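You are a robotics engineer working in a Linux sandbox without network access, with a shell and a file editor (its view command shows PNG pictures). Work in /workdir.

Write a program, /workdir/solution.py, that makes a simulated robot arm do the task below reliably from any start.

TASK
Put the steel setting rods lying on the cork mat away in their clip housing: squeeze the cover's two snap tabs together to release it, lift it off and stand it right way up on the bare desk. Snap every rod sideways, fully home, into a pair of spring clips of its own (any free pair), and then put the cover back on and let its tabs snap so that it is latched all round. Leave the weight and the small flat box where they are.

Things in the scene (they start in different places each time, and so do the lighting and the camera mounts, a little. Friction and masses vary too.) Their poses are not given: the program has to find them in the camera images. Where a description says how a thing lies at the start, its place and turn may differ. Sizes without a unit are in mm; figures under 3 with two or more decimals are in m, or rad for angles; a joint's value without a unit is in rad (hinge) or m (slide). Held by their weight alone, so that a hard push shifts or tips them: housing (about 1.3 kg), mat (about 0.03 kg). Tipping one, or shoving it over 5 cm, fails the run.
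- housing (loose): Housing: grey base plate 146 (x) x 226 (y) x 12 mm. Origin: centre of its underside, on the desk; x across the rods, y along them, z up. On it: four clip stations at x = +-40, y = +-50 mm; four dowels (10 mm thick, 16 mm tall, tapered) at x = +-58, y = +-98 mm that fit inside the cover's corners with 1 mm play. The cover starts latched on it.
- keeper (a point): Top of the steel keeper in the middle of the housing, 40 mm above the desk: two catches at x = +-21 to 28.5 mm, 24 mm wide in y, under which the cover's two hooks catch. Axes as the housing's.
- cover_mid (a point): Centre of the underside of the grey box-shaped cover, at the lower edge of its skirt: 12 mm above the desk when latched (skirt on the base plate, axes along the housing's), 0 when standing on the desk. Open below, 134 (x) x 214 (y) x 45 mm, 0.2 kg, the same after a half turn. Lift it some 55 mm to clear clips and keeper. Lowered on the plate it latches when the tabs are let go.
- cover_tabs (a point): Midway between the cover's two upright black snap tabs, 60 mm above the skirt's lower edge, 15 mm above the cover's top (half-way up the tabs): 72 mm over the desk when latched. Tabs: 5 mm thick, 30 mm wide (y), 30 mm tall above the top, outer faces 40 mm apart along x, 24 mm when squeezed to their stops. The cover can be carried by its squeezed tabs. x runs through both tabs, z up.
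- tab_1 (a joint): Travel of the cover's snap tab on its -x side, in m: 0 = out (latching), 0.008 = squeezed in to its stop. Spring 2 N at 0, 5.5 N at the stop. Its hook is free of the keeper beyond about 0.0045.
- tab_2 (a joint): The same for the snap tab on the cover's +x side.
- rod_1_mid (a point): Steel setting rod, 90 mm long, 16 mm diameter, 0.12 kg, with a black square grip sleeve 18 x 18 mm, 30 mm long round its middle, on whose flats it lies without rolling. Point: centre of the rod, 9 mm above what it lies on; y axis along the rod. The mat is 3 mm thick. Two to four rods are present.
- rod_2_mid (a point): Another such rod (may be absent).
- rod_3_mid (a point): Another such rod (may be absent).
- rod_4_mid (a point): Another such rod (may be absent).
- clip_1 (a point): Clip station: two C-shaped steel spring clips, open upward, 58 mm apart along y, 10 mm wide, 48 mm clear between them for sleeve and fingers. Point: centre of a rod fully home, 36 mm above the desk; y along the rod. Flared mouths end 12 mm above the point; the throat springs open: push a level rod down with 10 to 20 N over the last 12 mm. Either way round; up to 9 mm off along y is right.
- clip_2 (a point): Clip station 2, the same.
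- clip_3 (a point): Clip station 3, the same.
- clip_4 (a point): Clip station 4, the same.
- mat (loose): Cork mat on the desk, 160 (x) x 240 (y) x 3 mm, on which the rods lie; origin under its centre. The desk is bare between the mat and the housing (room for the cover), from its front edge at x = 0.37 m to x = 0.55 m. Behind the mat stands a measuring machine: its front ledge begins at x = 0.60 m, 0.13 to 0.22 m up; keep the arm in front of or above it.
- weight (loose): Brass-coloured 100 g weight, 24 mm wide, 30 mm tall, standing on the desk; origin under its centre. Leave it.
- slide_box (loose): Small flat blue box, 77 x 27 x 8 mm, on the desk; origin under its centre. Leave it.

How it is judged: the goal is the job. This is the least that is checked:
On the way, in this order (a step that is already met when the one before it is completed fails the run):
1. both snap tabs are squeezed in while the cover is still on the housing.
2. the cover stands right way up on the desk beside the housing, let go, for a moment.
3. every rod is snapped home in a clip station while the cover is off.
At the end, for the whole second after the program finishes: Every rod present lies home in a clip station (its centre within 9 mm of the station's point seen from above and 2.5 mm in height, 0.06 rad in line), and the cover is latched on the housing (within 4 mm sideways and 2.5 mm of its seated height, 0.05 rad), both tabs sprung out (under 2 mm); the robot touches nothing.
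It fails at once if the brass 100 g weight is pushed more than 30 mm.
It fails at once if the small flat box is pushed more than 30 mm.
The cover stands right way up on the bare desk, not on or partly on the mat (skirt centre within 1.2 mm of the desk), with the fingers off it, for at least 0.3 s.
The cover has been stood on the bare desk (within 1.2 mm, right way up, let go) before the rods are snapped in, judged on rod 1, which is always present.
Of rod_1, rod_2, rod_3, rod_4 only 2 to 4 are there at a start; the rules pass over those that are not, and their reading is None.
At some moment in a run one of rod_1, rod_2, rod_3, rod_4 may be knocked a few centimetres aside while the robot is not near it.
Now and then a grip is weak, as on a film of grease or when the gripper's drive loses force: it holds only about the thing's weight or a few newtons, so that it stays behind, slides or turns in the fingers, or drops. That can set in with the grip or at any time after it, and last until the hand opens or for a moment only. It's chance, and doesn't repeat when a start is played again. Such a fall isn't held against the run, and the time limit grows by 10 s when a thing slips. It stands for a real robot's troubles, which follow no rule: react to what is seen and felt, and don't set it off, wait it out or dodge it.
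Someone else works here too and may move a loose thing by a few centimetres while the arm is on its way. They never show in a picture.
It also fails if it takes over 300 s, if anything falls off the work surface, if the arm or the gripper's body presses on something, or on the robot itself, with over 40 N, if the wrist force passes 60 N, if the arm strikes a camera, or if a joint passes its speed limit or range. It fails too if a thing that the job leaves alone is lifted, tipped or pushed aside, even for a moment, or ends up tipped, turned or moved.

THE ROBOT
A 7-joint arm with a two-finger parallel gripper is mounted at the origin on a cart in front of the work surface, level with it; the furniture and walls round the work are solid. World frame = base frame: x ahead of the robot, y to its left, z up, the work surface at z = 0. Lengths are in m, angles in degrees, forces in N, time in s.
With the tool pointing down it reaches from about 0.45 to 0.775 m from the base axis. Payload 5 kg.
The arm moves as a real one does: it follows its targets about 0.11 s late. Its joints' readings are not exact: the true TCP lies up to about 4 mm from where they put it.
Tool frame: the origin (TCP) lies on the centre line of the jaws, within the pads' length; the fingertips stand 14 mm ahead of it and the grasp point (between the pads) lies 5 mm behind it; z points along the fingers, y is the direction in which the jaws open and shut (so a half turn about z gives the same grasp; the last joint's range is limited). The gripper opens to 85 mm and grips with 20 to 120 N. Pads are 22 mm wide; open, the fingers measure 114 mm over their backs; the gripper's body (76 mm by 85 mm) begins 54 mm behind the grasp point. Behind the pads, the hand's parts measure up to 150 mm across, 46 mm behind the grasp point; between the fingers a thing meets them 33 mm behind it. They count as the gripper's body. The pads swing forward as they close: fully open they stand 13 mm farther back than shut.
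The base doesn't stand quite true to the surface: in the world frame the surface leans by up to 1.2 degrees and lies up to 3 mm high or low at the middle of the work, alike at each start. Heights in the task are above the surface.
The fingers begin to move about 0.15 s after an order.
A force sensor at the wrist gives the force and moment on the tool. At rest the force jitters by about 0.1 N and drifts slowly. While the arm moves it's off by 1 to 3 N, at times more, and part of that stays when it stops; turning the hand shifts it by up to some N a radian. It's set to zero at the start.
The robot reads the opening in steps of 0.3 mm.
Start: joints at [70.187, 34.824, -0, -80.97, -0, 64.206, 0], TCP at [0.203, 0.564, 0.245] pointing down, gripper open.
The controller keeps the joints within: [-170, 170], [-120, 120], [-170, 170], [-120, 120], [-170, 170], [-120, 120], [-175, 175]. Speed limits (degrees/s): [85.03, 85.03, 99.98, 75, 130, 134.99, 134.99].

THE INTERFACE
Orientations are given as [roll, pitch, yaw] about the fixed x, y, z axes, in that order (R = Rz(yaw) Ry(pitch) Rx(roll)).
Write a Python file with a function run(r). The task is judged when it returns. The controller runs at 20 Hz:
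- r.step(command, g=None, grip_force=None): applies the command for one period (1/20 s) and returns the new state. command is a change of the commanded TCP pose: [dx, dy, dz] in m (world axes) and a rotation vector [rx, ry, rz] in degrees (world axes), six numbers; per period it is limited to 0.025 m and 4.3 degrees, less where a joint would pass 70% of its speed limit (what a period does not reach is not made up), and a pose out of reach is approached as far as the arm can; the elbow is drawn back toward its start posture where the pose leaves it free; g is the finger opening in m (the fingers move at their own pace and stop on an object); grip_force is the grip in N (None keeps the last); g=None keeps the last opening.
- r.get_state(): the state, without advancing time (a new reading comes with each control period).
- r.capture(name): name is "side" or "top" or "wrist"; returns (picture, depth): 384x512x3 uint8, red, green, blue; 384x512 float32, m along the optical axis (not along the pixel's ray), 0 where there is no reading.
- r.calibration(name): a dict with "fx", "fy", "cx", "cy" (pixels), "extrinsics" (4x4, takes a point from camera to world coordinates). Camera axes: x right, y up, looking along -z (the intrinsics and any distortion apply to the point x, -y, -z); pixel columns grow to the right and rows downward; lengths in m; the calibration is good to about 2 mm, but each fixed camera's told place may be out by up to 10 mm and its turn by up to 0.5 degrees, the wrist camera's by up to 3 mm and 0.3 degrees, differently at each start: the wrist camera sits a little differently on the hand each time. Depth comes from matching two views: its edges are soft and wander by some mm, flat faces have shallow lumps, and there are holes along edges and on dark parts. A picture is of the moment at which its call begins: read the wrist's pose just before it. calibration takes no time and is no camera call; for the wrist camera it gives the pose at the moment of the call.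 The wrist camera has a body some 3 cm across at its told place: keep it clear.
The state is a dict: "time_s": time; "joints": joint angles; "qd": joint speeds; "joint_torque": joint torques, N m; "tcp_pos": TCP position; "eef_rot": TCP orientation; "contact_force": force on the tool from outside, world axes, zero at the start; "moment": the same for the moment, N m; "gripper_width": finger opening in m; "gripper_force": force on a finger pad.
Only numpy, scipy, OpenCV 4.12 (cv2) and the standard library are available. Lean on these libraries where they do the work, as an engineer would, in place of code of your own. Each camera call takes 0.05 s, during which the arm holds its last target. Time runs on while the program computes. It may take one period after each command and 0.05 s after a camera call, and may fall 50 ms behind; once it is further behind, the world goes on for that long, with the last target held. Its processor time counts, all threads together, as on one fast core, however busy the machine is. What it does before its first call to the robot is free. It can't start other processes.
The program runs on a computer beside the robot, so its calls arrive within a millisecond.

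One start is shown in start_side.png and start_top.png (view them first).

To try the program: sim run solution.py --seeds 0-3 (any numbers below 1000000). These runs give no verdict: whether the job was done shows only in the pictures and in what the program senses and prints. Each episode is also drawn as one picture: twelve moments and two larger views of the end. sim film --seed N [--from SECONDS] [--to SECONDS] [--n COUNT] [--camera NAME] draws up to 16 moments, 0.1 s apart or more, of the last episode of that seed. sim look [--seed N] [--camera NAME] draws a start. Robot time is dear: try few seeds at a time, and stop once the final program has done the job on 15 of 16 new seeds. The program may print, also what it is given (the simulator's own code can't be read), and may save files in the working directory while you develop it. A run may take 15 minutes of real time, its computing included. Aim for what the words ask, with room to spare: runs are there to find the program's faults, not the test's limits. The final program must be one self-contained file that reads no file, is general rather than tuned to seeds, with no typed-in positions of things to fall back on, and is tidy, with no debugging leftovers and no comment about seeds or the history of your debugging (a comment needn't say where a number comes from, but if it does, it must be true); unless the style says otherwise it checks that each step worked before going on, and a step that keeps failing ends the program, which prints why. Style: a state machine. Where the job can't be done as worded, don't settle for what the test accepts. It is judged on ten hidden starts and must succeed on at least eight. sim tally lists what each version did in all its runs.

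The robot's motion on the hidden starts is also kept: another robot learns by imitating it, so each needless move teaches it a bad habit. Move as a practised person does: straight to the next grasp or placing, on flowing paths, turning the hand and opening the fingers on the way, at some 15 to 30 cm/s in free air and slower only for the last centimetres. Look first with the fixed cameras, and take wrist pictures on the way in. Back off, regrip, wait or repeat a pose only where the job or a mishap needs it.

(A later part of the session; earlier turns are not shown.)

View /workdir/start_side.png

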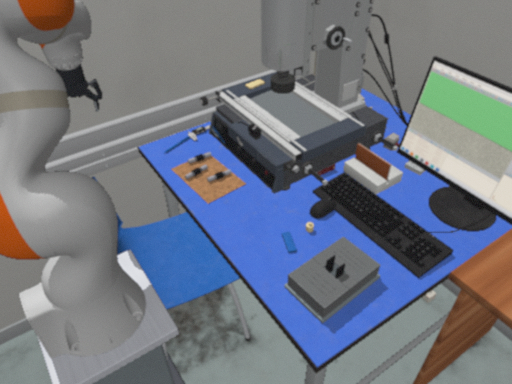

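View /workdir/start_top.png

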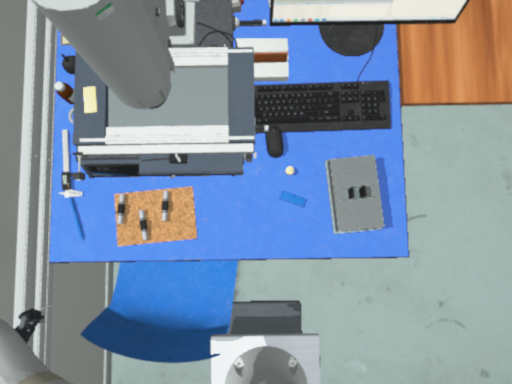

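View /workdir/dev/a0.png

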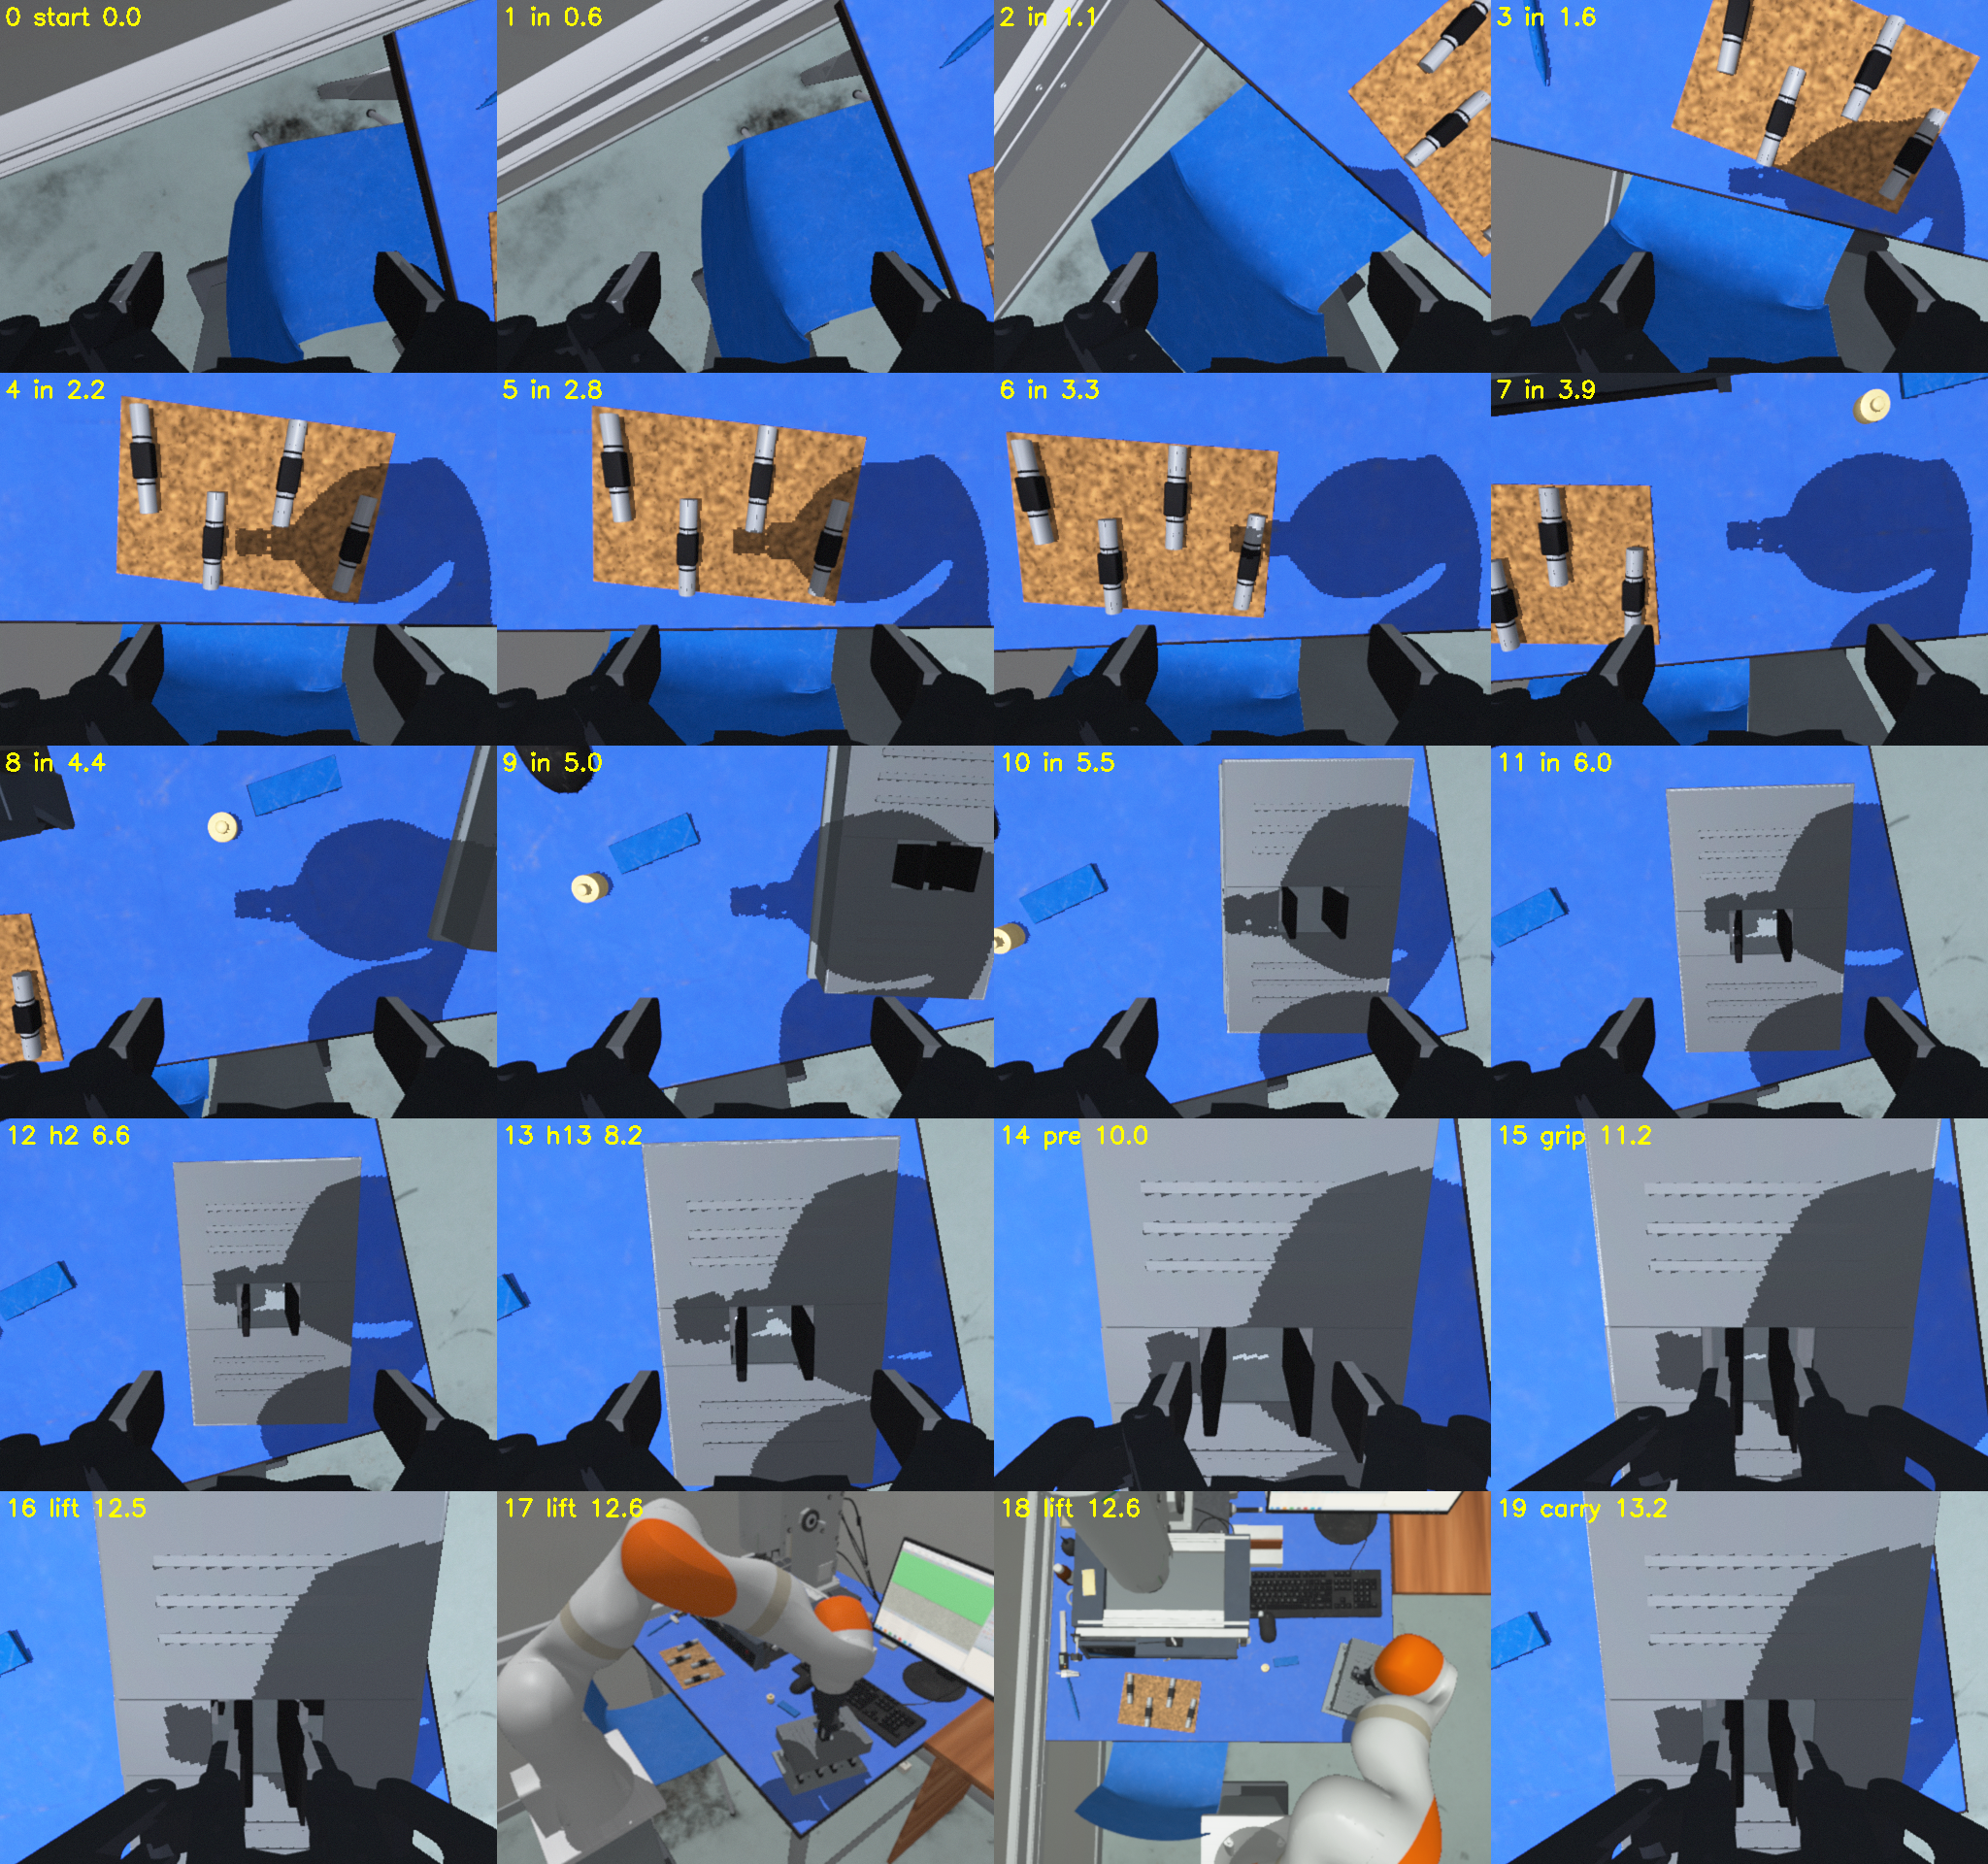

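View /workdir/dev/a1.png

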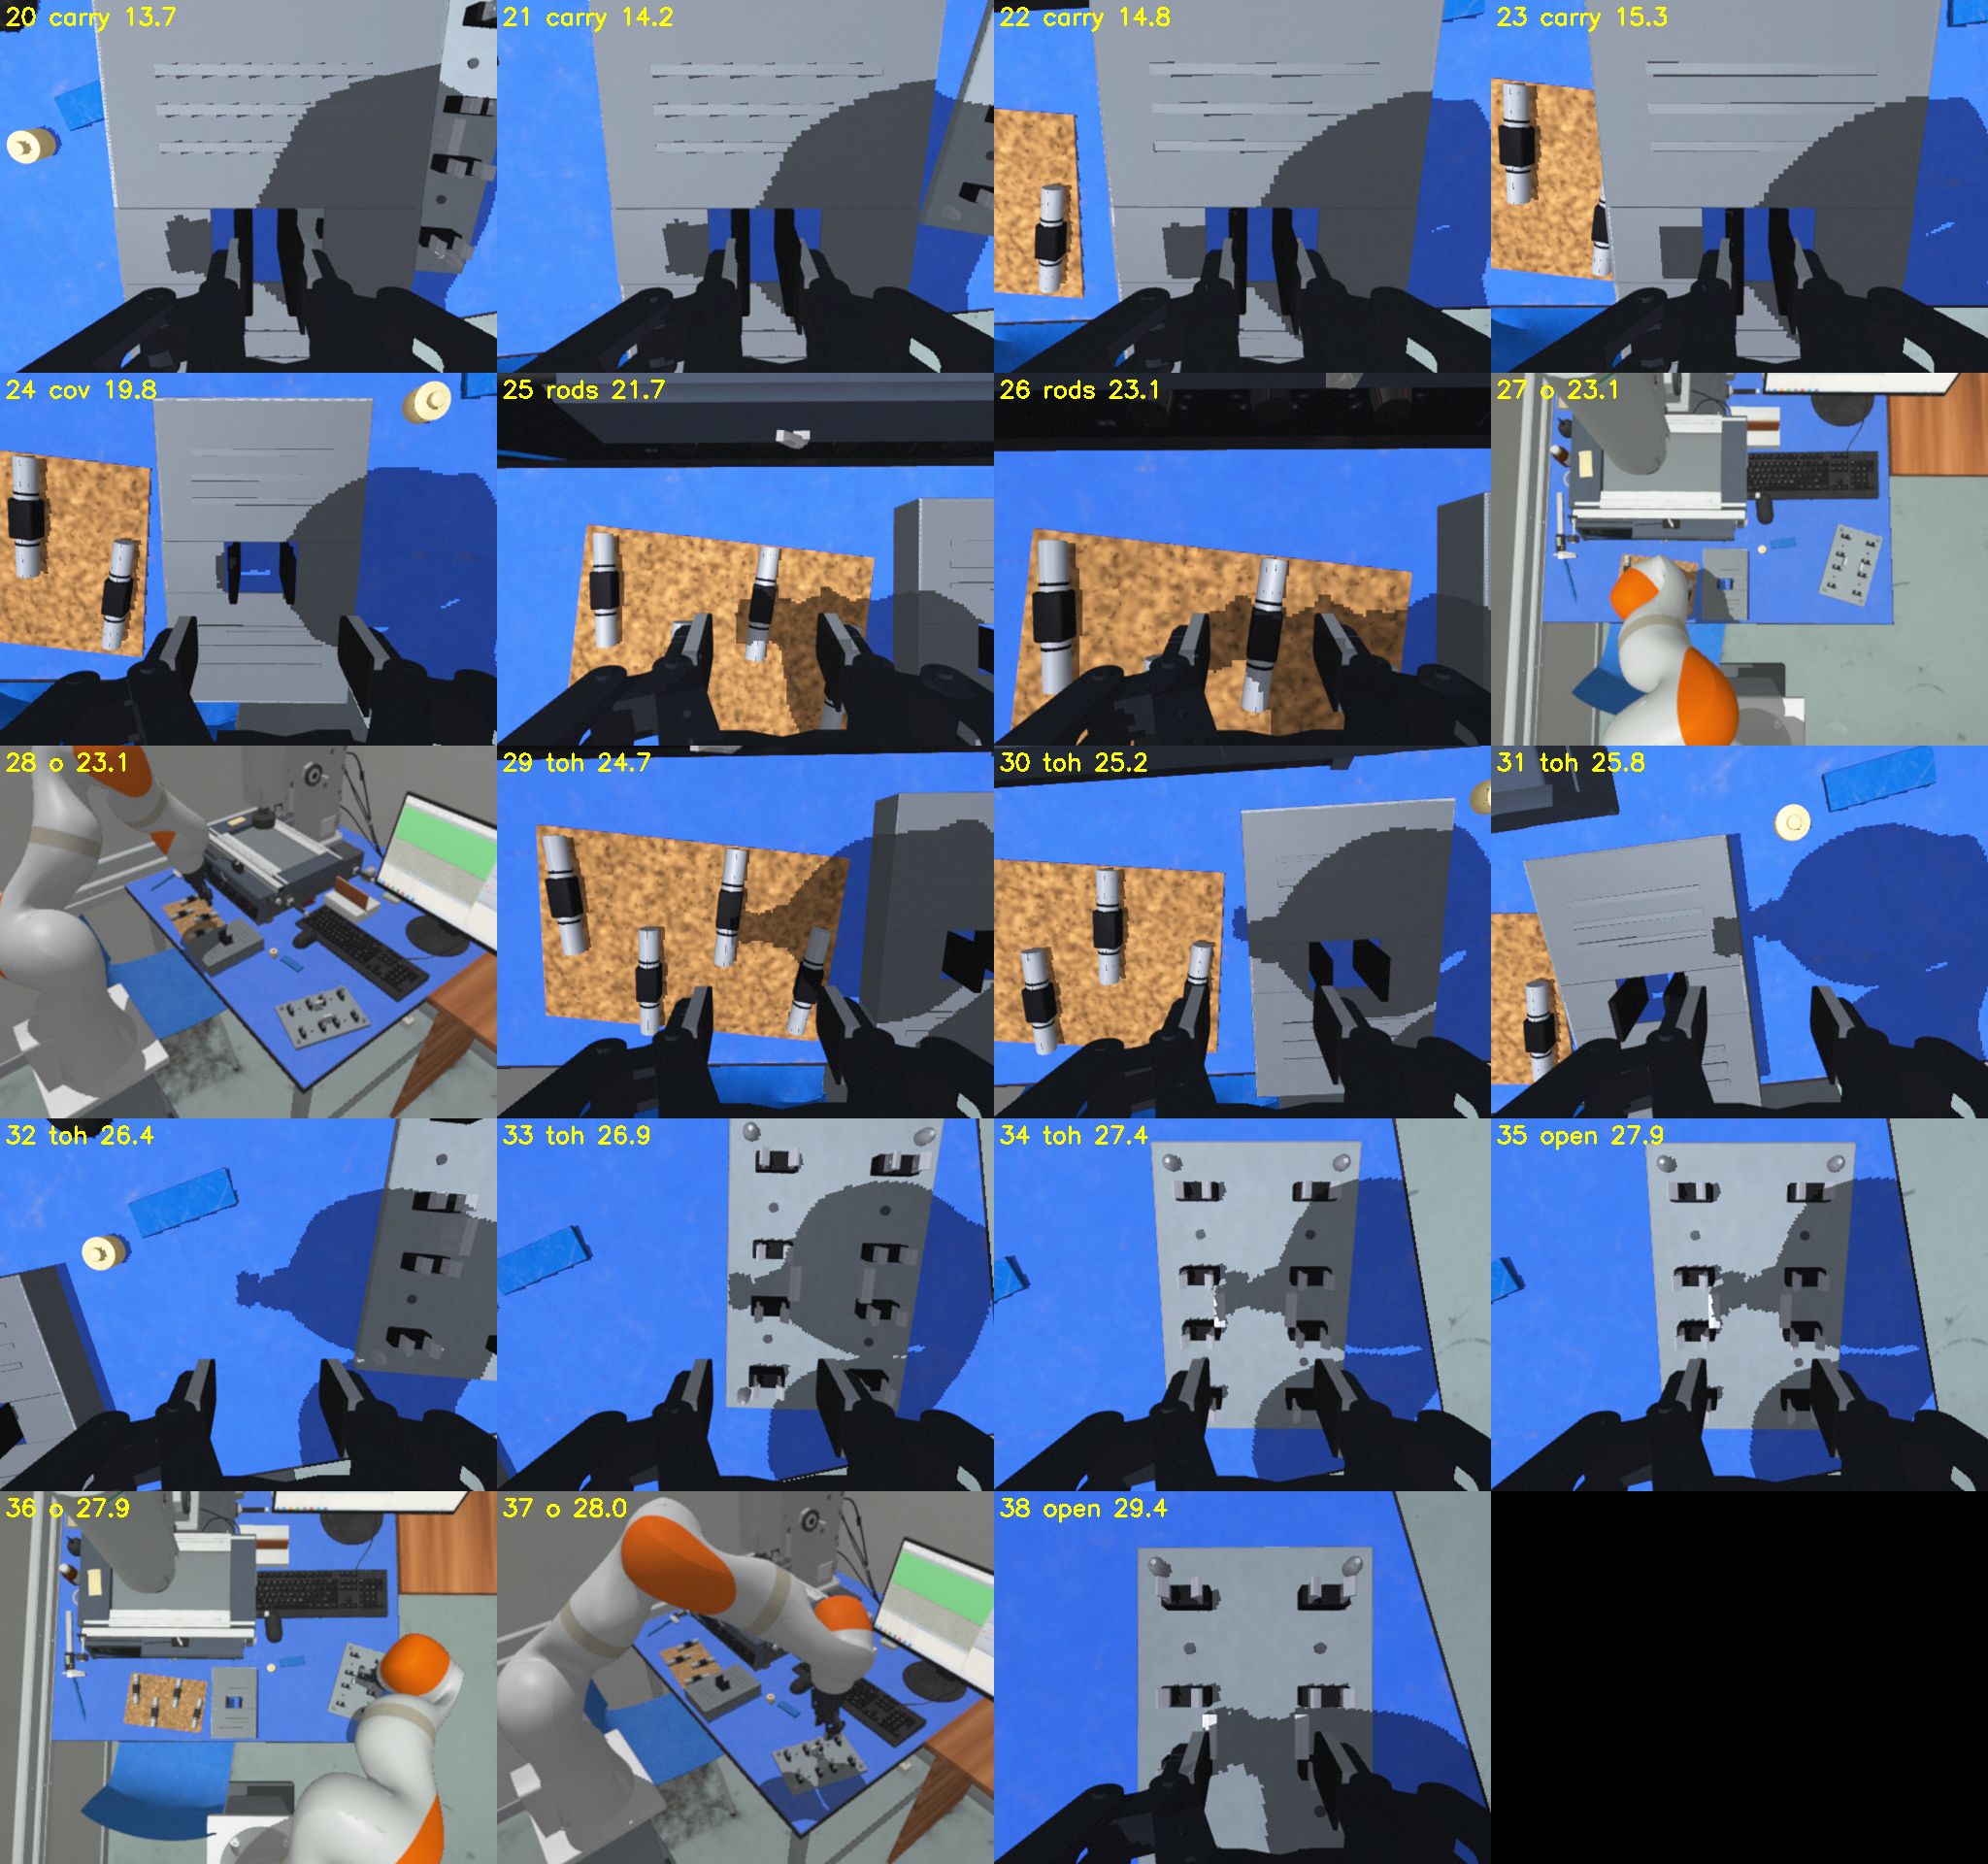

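```bash
cd /workdir; cat > dev/v5.py <<'E'
import pickle,numpy as np,cv2
log,fr=pickle.load(open('dev/e1.pkl','rb'))
ims=[]
for i,(tag,n,im,dp,c,s) in enumerate(fr):
    E=c['extrinsics'];v,u=np.mgrid[:384,:512]
    P=np.stack([(u-c['cx'])/c['fx']*dp,-(v-c['cy'])/c['fy']*dp,-dp],-1)@E[:3,:3].T+E[:3,3]
    f=im.astype('f4');b=(f[...,2]-f[...,0])/(f[...,2]+f[...,0]+20)
    m=(b>.35)&(abs(P[...,2])<.02)&(dp>0)
    if m.sum()<3000: continue
    Q=P[m];A=np.c_[Q[:,:2]-[.5,0],np.ones(len(Q))];w=np.ones(len(Q),bool)
    for _ in range(4):
        k=np.linalg.lstsq(A[w],Q[w,2],rcond=None)[0];r=Q[:,2]-A@k;w=abs(r)<2.5*r[w].std()
    print(i,tag,n,np.degrees(k[:2]).round(2),round(k[2]*1000,1),'mean',(Q[w].mean(0)*1000).round(1),'sd',round(r[w].std()*1000,2),'edge',np.percentile(Q[w,0],.1).round(4))
    if i in(4,13,16,25,26,35,38,27):
        h=P[...,2]-(P[...,0]-.5)*k[0]-P[...,1]*k[1]-k[2]
        z=cv2.applyColorMap(np.clip((h+.005)/(.1 if i in(13,16) else .06)*255,0,255).astype('u1'),cv2.COLORMAP_TURBO); z[dp==0]=0
        ims.append(np.hstack([z,cv2.cvtColor(np.clip(abs(b)*400,0,255).astype('u1'),cv2.COLOR_GRAY2BGR)]))
cv2.imwrite('dev/a.png',np.vstack([np.hstack(ims[i:i+2]) for i in range(0,len(ims)-1,2)]))
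E
python3 dev/v5.py
```

View /workdir/dev/a.png

```text
0 start wrist [-0.12 -0.45] 2.3 mean [413.3 512.1  -1.5] sd 0.79 edge 0.1073
1 in wrist [-0.12 -0.41] 2.0 mean [418.2 487.6  -1.4] sd 0.8 edge 0.1057
2 in wrist [-0.14 -0.39] 1.8 mean [416.8 425.5  -0.9] sd 0.78 edge 0.1039
3 in wrist [-0.16 -0.34] 1.8 mean [ 4.500e+02  3.721e+02 -2.000e-01] sd 0.74 edge 0.3733
4 in wrist [-0.13 -0.35] 2.0 mean [4.957e+02 2.889e+02 3.000e-01] sd 0.73 edge 0.3733
5 in wrist [-0.14 -0.36] 2.1 mean [5.005e+02 2.574e+02 4.000e-01] sd 0.72 edge 0.3732
6 in wrist [-0.14 -0.37] 2.2 mean [511.6 153.6   1.2] sd 0.73 edge 0.3729
7 in wrist [-0.12 -0.39] 2.4 mean [513.6  46.2   2.1] sd 0.72 edge 0.3724
8 in wrist [-0.14 -0.43] 2.7 mean [529.5 -41.6   2.9] sd 0.72 edge 0.3729
9 in wrist [-0.16 -0.46] 2.8 mean [548.9 -95.6   3.5] sd 0.71 edge 0.372
10 in wrist [-0.18 -0.5 ] 3.0 mean [ 567.5 -184.     4.4] sd 0.71 edge 0.3716
11 in wrist [-0.18 -0.51] 3.0 mean [ 585.8 -218.2    4.7] sd 0.72 edge 0.3711
12 h2 wrist [-0.19 -0.52] 3.0 mean [ 586.5 -219.7    4.7] sd 0.71 edge 0.3716
13 h13 wrist [-0.2  -0.53] 3.0 mean [ 601.1 -241.     4.8] sd 0.66 edge 0.3753
14 pre wrist [-0.23 -0.53] 3.0 mean [ 580.6 -267.5    5.1] sd 0.61 edge 0.4519
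15 grip wrist [-0.23 -0.54] 2.8 mean [ 574.  -257.5    4.9] sd 0.61 edge 0.4141
16 lift wrist [-0.23 -0.52] 2.9 mean [ 582.2 -161.1    4.1] sd 0.66 edge 0.4008
17 lift side [-0.41 -0.23] -10.9 mean [607.  -68.9 -11.4] sd 2.89 edge 0.3686
18 lift top [-0.29 -0.5 ] -1.3 mean [634.   64.8  -2.6] sd 3.66 edge 0.0953
19 carry wrist [-0.22 -0.52] 2.8 mean [ 561.3 -171.7    4.2] sd 0.66 edge 0.3782
20 carry wrist [-0.2  -0.51] 2.7 mean [531.1 -74.7   3.3] sd 0.66 edge 0.3728
21 carry wrist [-0.19 -0.49] 2.6 mean [514.5  15.4   2.4] sd 0.66 edge 0.3719
22 carry wrist [-0.16 -0.46] 2.5 mean [504.7  13.9   2.3] sd 0.68 edge 0.3723
23 carry wrist [-0.15 -0.45] 2.5 mean [498.2  40.5   2.1] sd 0.68 edge 0.3719
24 cov wrist [-0.16 -0.45] 2.5 mean [524.4  40.9   2.1] sd 0.68 edge 0.3728
25 rods wrist [-0.15 -0.49] 2.4 mean [567.3 322.6  -0.6] sd 0.68 edge 0.4003
26 rods wrist [-0.14 -0.5 ] 2.6 mean [589.2 274.1  -0. ] sd 0.63 edge 0.4543
27 o top [-0.24 -0.45] -1.4 mean [657.4  10.3  -2.1] sd 3.68 edge 0.1287
28 o side [-0.48 -0.24] -10.9 mean [ 637.6 -122.8  -11.5] sd 2.85 edge 0.369
29 toh wrist [-0.13 -0.43] 2.4 mean [5.503e+02 2.864e+02 1.000e-01] sd 0.69 edge 0.3735
30 toh wrist [-0.14 -0.43] 2.4 mean [548.8 134.5   1.3] sd 0.69 edge 0.3731
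31 toh wrist [-0.16 -0.45] 2.7 mean [543.7 -51.4   2.9] sd 0.68 edge 0.3737
32 toh wrist [-0.18 -0.49] 2.8 mean [ 559.9 -115.1    3.6] sd 0.67 edge 0.3724
33 toh wrist [-0.2  -0.51] 2.9 mean [ 559.6 -209.     4.6] sd 0.67 edge 0.3733
34 toh wrist [-0.22 -0.53] 3.0 mean [ 573.5 -243.9    4.9] sd 0.67 edge 0.3758
35 open wrist [-0.22 -0.53] 2.9 mean [ 574.2 -245.     4.9] sd 0.67 edge 0.3762
36 o top [-0.3  -0.47] -1.4 mean [654.5  56.8  -2.7] sd 3.73 edge 0.094
37 o side [-0.42 -0.22] -11.0 mean [ 626.7 -109.2  -11.5] sd 2.83 edge 0.3687
38 open wrist [-0.26 -0.63] 1.8 mean [ 621.1 -277.7    4.3] sd 0.63 edge 0.4343
```

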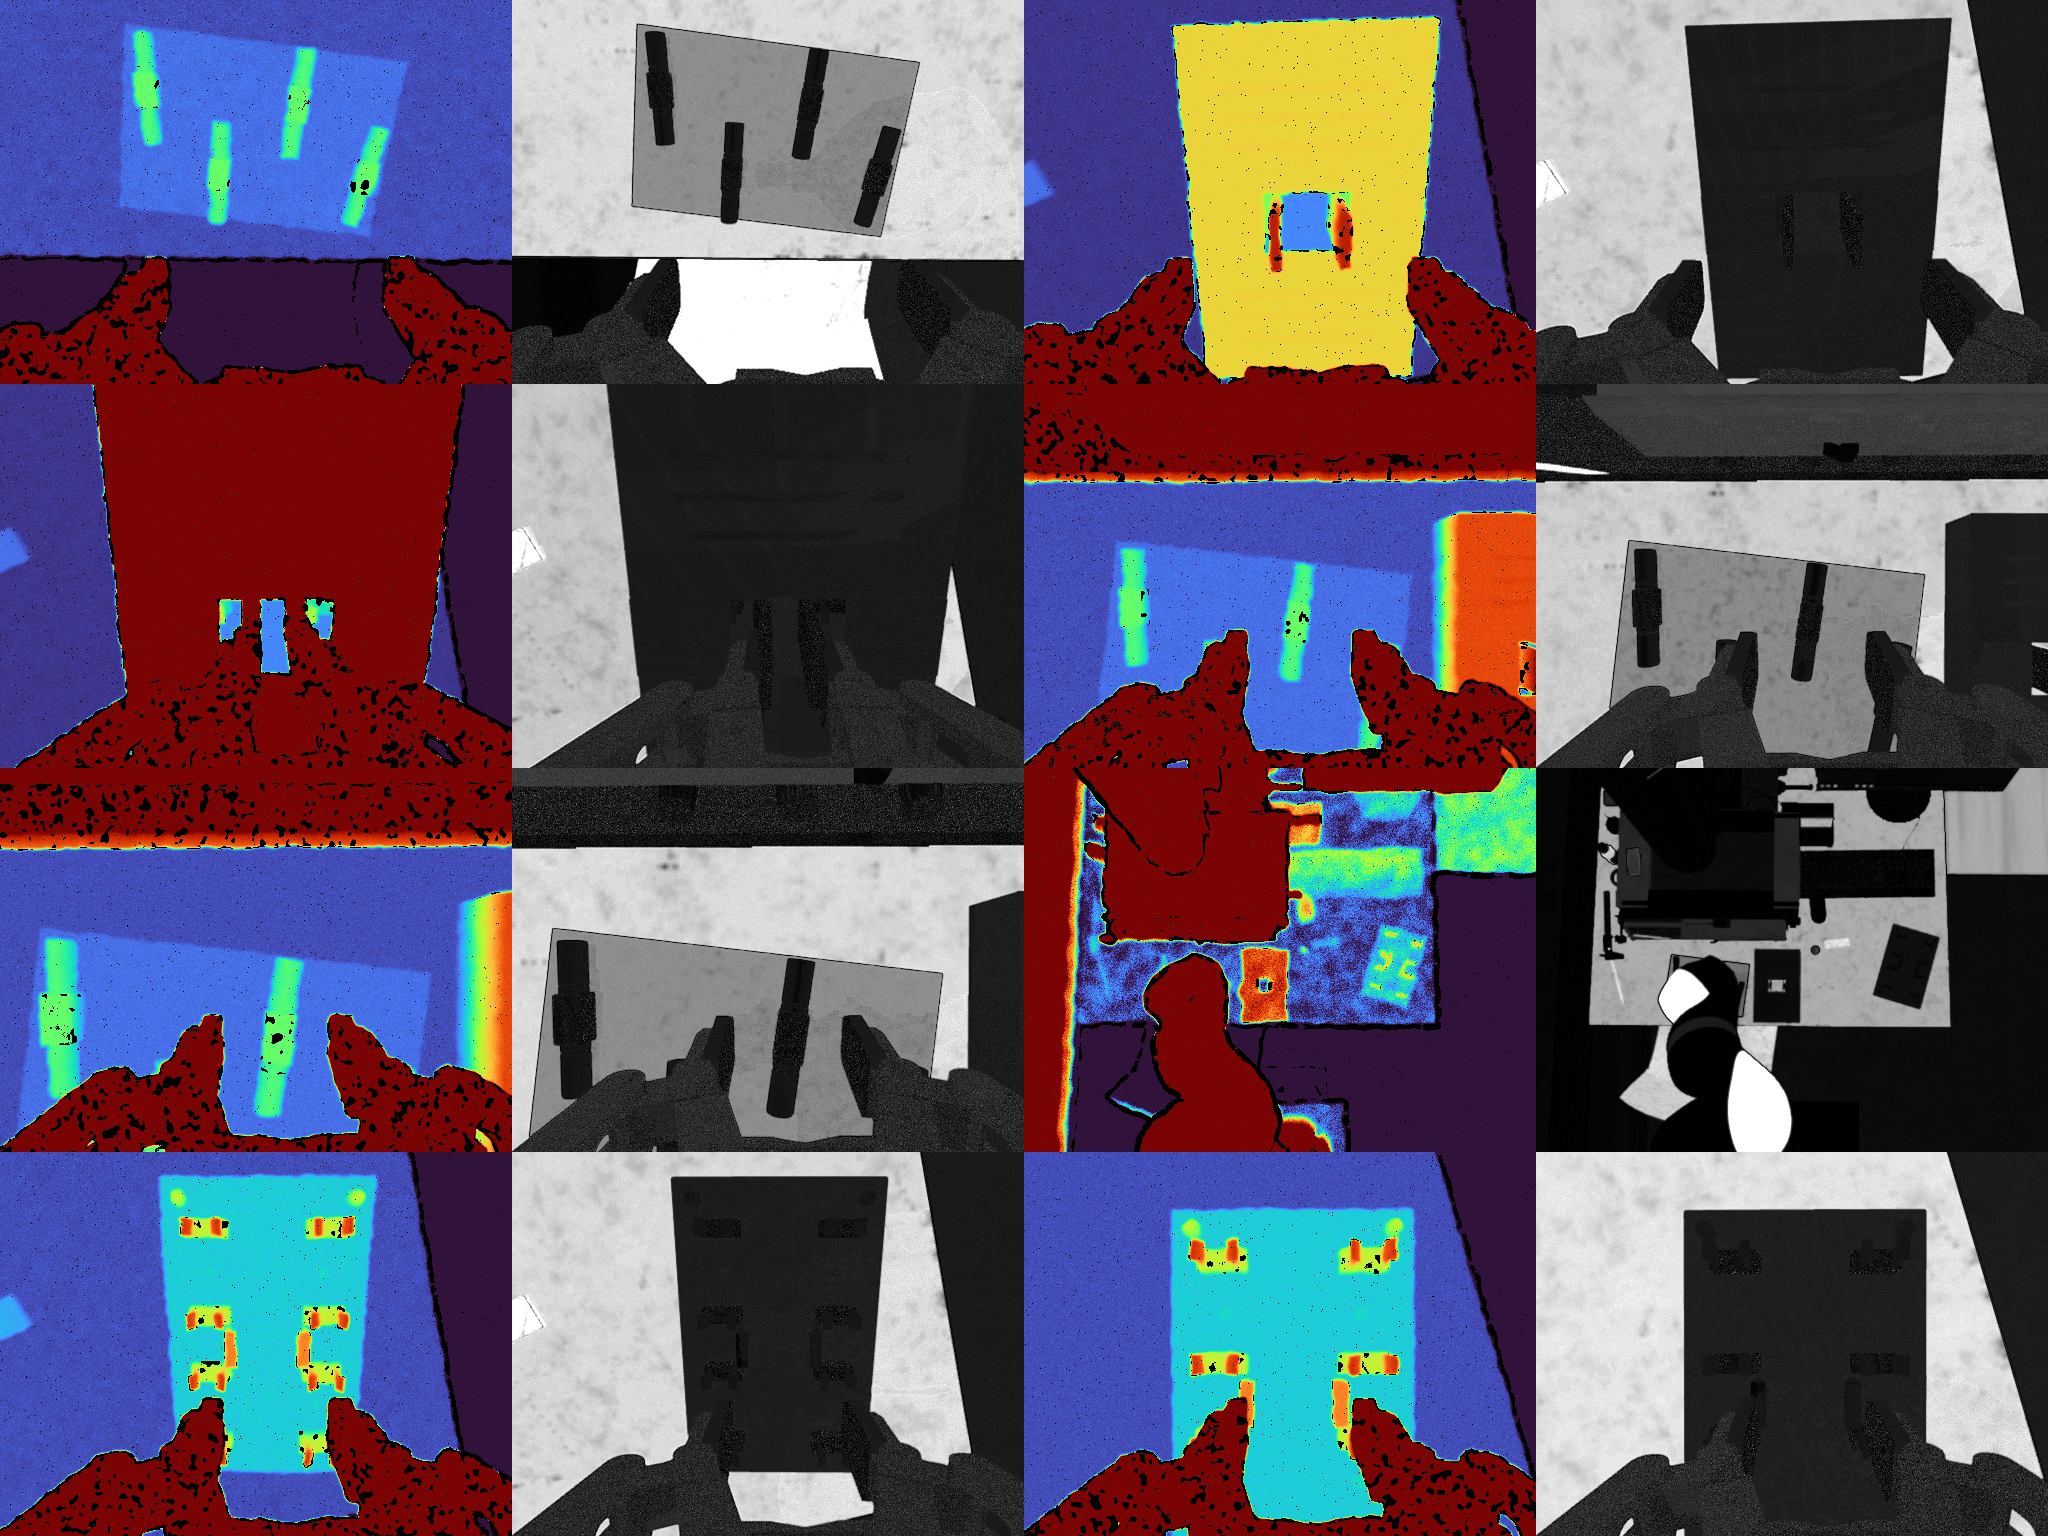

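```bash
cd /workdir; cat > dev/v6.py <<'E'
import pickle,numpy as np,cv2
np.set_printoptions(precision=3,suppress=True,linewidth=200)
log,fr=pickle.load(open('dev/e1.pkl','rb'))
t=np.array([s['time_s'] for q,s in log]);u=np.array([q[:3] for q,s in log]);x=np.array([s['tcp_pos'] for q,s in log])
print(np.unique(np.diff(t).round(3),return_counts=True))
for n in (3,4,5,6,8):
    ok=[k for k in range(n,len(t)) if abs(t[k]-t[k-n]-n*.05)<1e-3 and (t[k]<10 or t[k]>19)]
    A=np.array([[u[k-j,a]-u[k,a] for j in range(1,n+1)] for k in ok for a in range(3)]);b=np.array([x[k,a]-u[k,a] for k in ok for a in range(3)])
    w=np.linalg.lstsq(A,b,rcond=None)[0];r=b-A@w;print(n,1-w.sum(),w,r.std()*1e3,abs(r).max()*1e3)
for k in range(8):
    d=pickle.load(open(f'dev/g{k}.pkl','rb'))
    for n in('top','side','wrist'):
        im,dp,c=d[n];E=c['extrinsics'];v,u=np.mgrid[:384,:512]
        P=np.stack([(u-c['cx'])/c['fx']*dp,-(v-c['cy'])/c['fy']*dp,-dp],-1)@E[:3,:3].T+E[:3,3]
        f=im.astype('f4');b=(f[...,2]-f[...,0])/(f[...,2]+f[...,0]+20)
        m=(P[...,2]>.04)&(P[...,2]<.08)&(P[...,0]>.38)&(P[...,0]<.69)&(P[...,1]<-.13)&(P[...,1]>-.43)
        w=(abs(P[...,2])<.025)&(P[...,0]>.39)&(P[...,0]<.59)&(P[...,1]>-.4)
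        pc=lambda m:np.percentile(b[m],[5,50,95]) if m.sum() else None
        print(k,n,'grey',pc(m),'desk',pc(w&(b>.25)),'cork',pc(w&(b<-.1)))
E
python3 dev/v6.py
```

```text
(array([0.05]), array([589]))
3 0.005403234504463228 [0.321 0.395 0.278] 0.14001303919028973 0.924109992713168
4 0.022945216286126224 [0.328 0.403 0.167 0.078] 0.07959562884364971 0.30429697584793275
5 0.024674556700451267 [0.33  0.406 0.169 0.051 0.019] 0.07429186942826305 0.2781286967394637
6 0.024719406219622764 [0.331 0.406 0.17  0.052 0.012 0.005] 0.07391986389175911 0.27218937512470553
8 0.02455461022020622 [0.331 0.406 0.17  0.052 0.012 0.003 0.    0.001] 0.07402547532933934 0.27311625833061765
0 top grey [0.025 0.03  0.039] desk [0.395 0.425 0.44 ] cork [-0.298 -0.291 -0.189]
0 side grey [0.023 0.033 0.043] desk [0.394 0.429 0.445] cork [-0.277 -0.263 -0.141]
0 wrist grey None desk [0.514 0.552 0.579] cork [-0.385 -0.362 -0.23 ]
1 top grey [0.    0.006 0.027] desk [0.377 0.408 0.425] cork [-0.322 -0.31  -0.183]
1 side grey [0.009 0.017 0.026] desk [0.386 0.419 0.439] cork [-0.3   -0.287 -0.153]
1 wrist grey None desk [0.448 0.49  0.528] cork [-0.431 -0.401 -0.187]
2 top grey [0.012 0.015 0.019] desk [0.383 0.411 0.426] cork [-0.335 -0.326 -0.217]
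2 side grey [0.011 0.023 0.033] desk [0.387 0.416 0.433] cork [-0.325 -0.314 -0.184]
2 wrist grey None desk [0.484 0.521 0.548] cork None
3 top grey [0.022 0.027 0.036] desk [0.394 0.425 0.439] cork [-0.298 -0.291 -0.2  ]
3 side grey [0.008 0.019 0.03 ] desk [0.393 0.424 0.444] cork [-0.29  -0.276 -0.147]
3 wrist grey None desk [0.462 0.503 0.529] cork [-0.401 -0.38  -0.245]
4 top grey [0.03  0.034 0.039] desk [0.349 0.379 0.398] cork [-0.309 -0.294 -0.199]
4 side grey [0.039 0.048 0.135] desk [0.363 0.398 0.42 ] cork [-0.267 -0.253 -0.161]
4 wrist grey None desk [0.435 0.476 0.533] cork [-0.392 -0.366 -0.299]
5 top grey [-0.003  0.     0.007] desk [0.357 0.385 0.402] cork [-0.307 -0.279 -0.211]
5 side grey [-0.014 -0.004  0.014] desk [0.341 0.378 0.411] cork [-0.319 -0.305 -0.196]
5 wrist grey None desk [0.393 0.433 0.463] cork None
6 top grey [0.028 0.034 0.04 ] desk [0.41  0.437 0.452] cork [-0.3   -0.294 -0.209]
6 side grey [0.051 0.062 0.181] desk [0.368 0.399 0.424] cork [-0.278 -0.262 -0.151]
6 wrist grey None desk [0.49  0.53  0.555] cork None
7 top grey [0.063 0.068 0.131] desk [0.379 0.407 0.428] cork [-0.278 -0.268 -0.197]
7 side grey [0.04  0.053 0.067] desk [0.384 0.42  0.451] cork [-0.29  -0.278 -0.16 ]
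7 wrist grey None desk [0.472 0.509 0.542] cork [-0.436 -0.358 -0.194]
```

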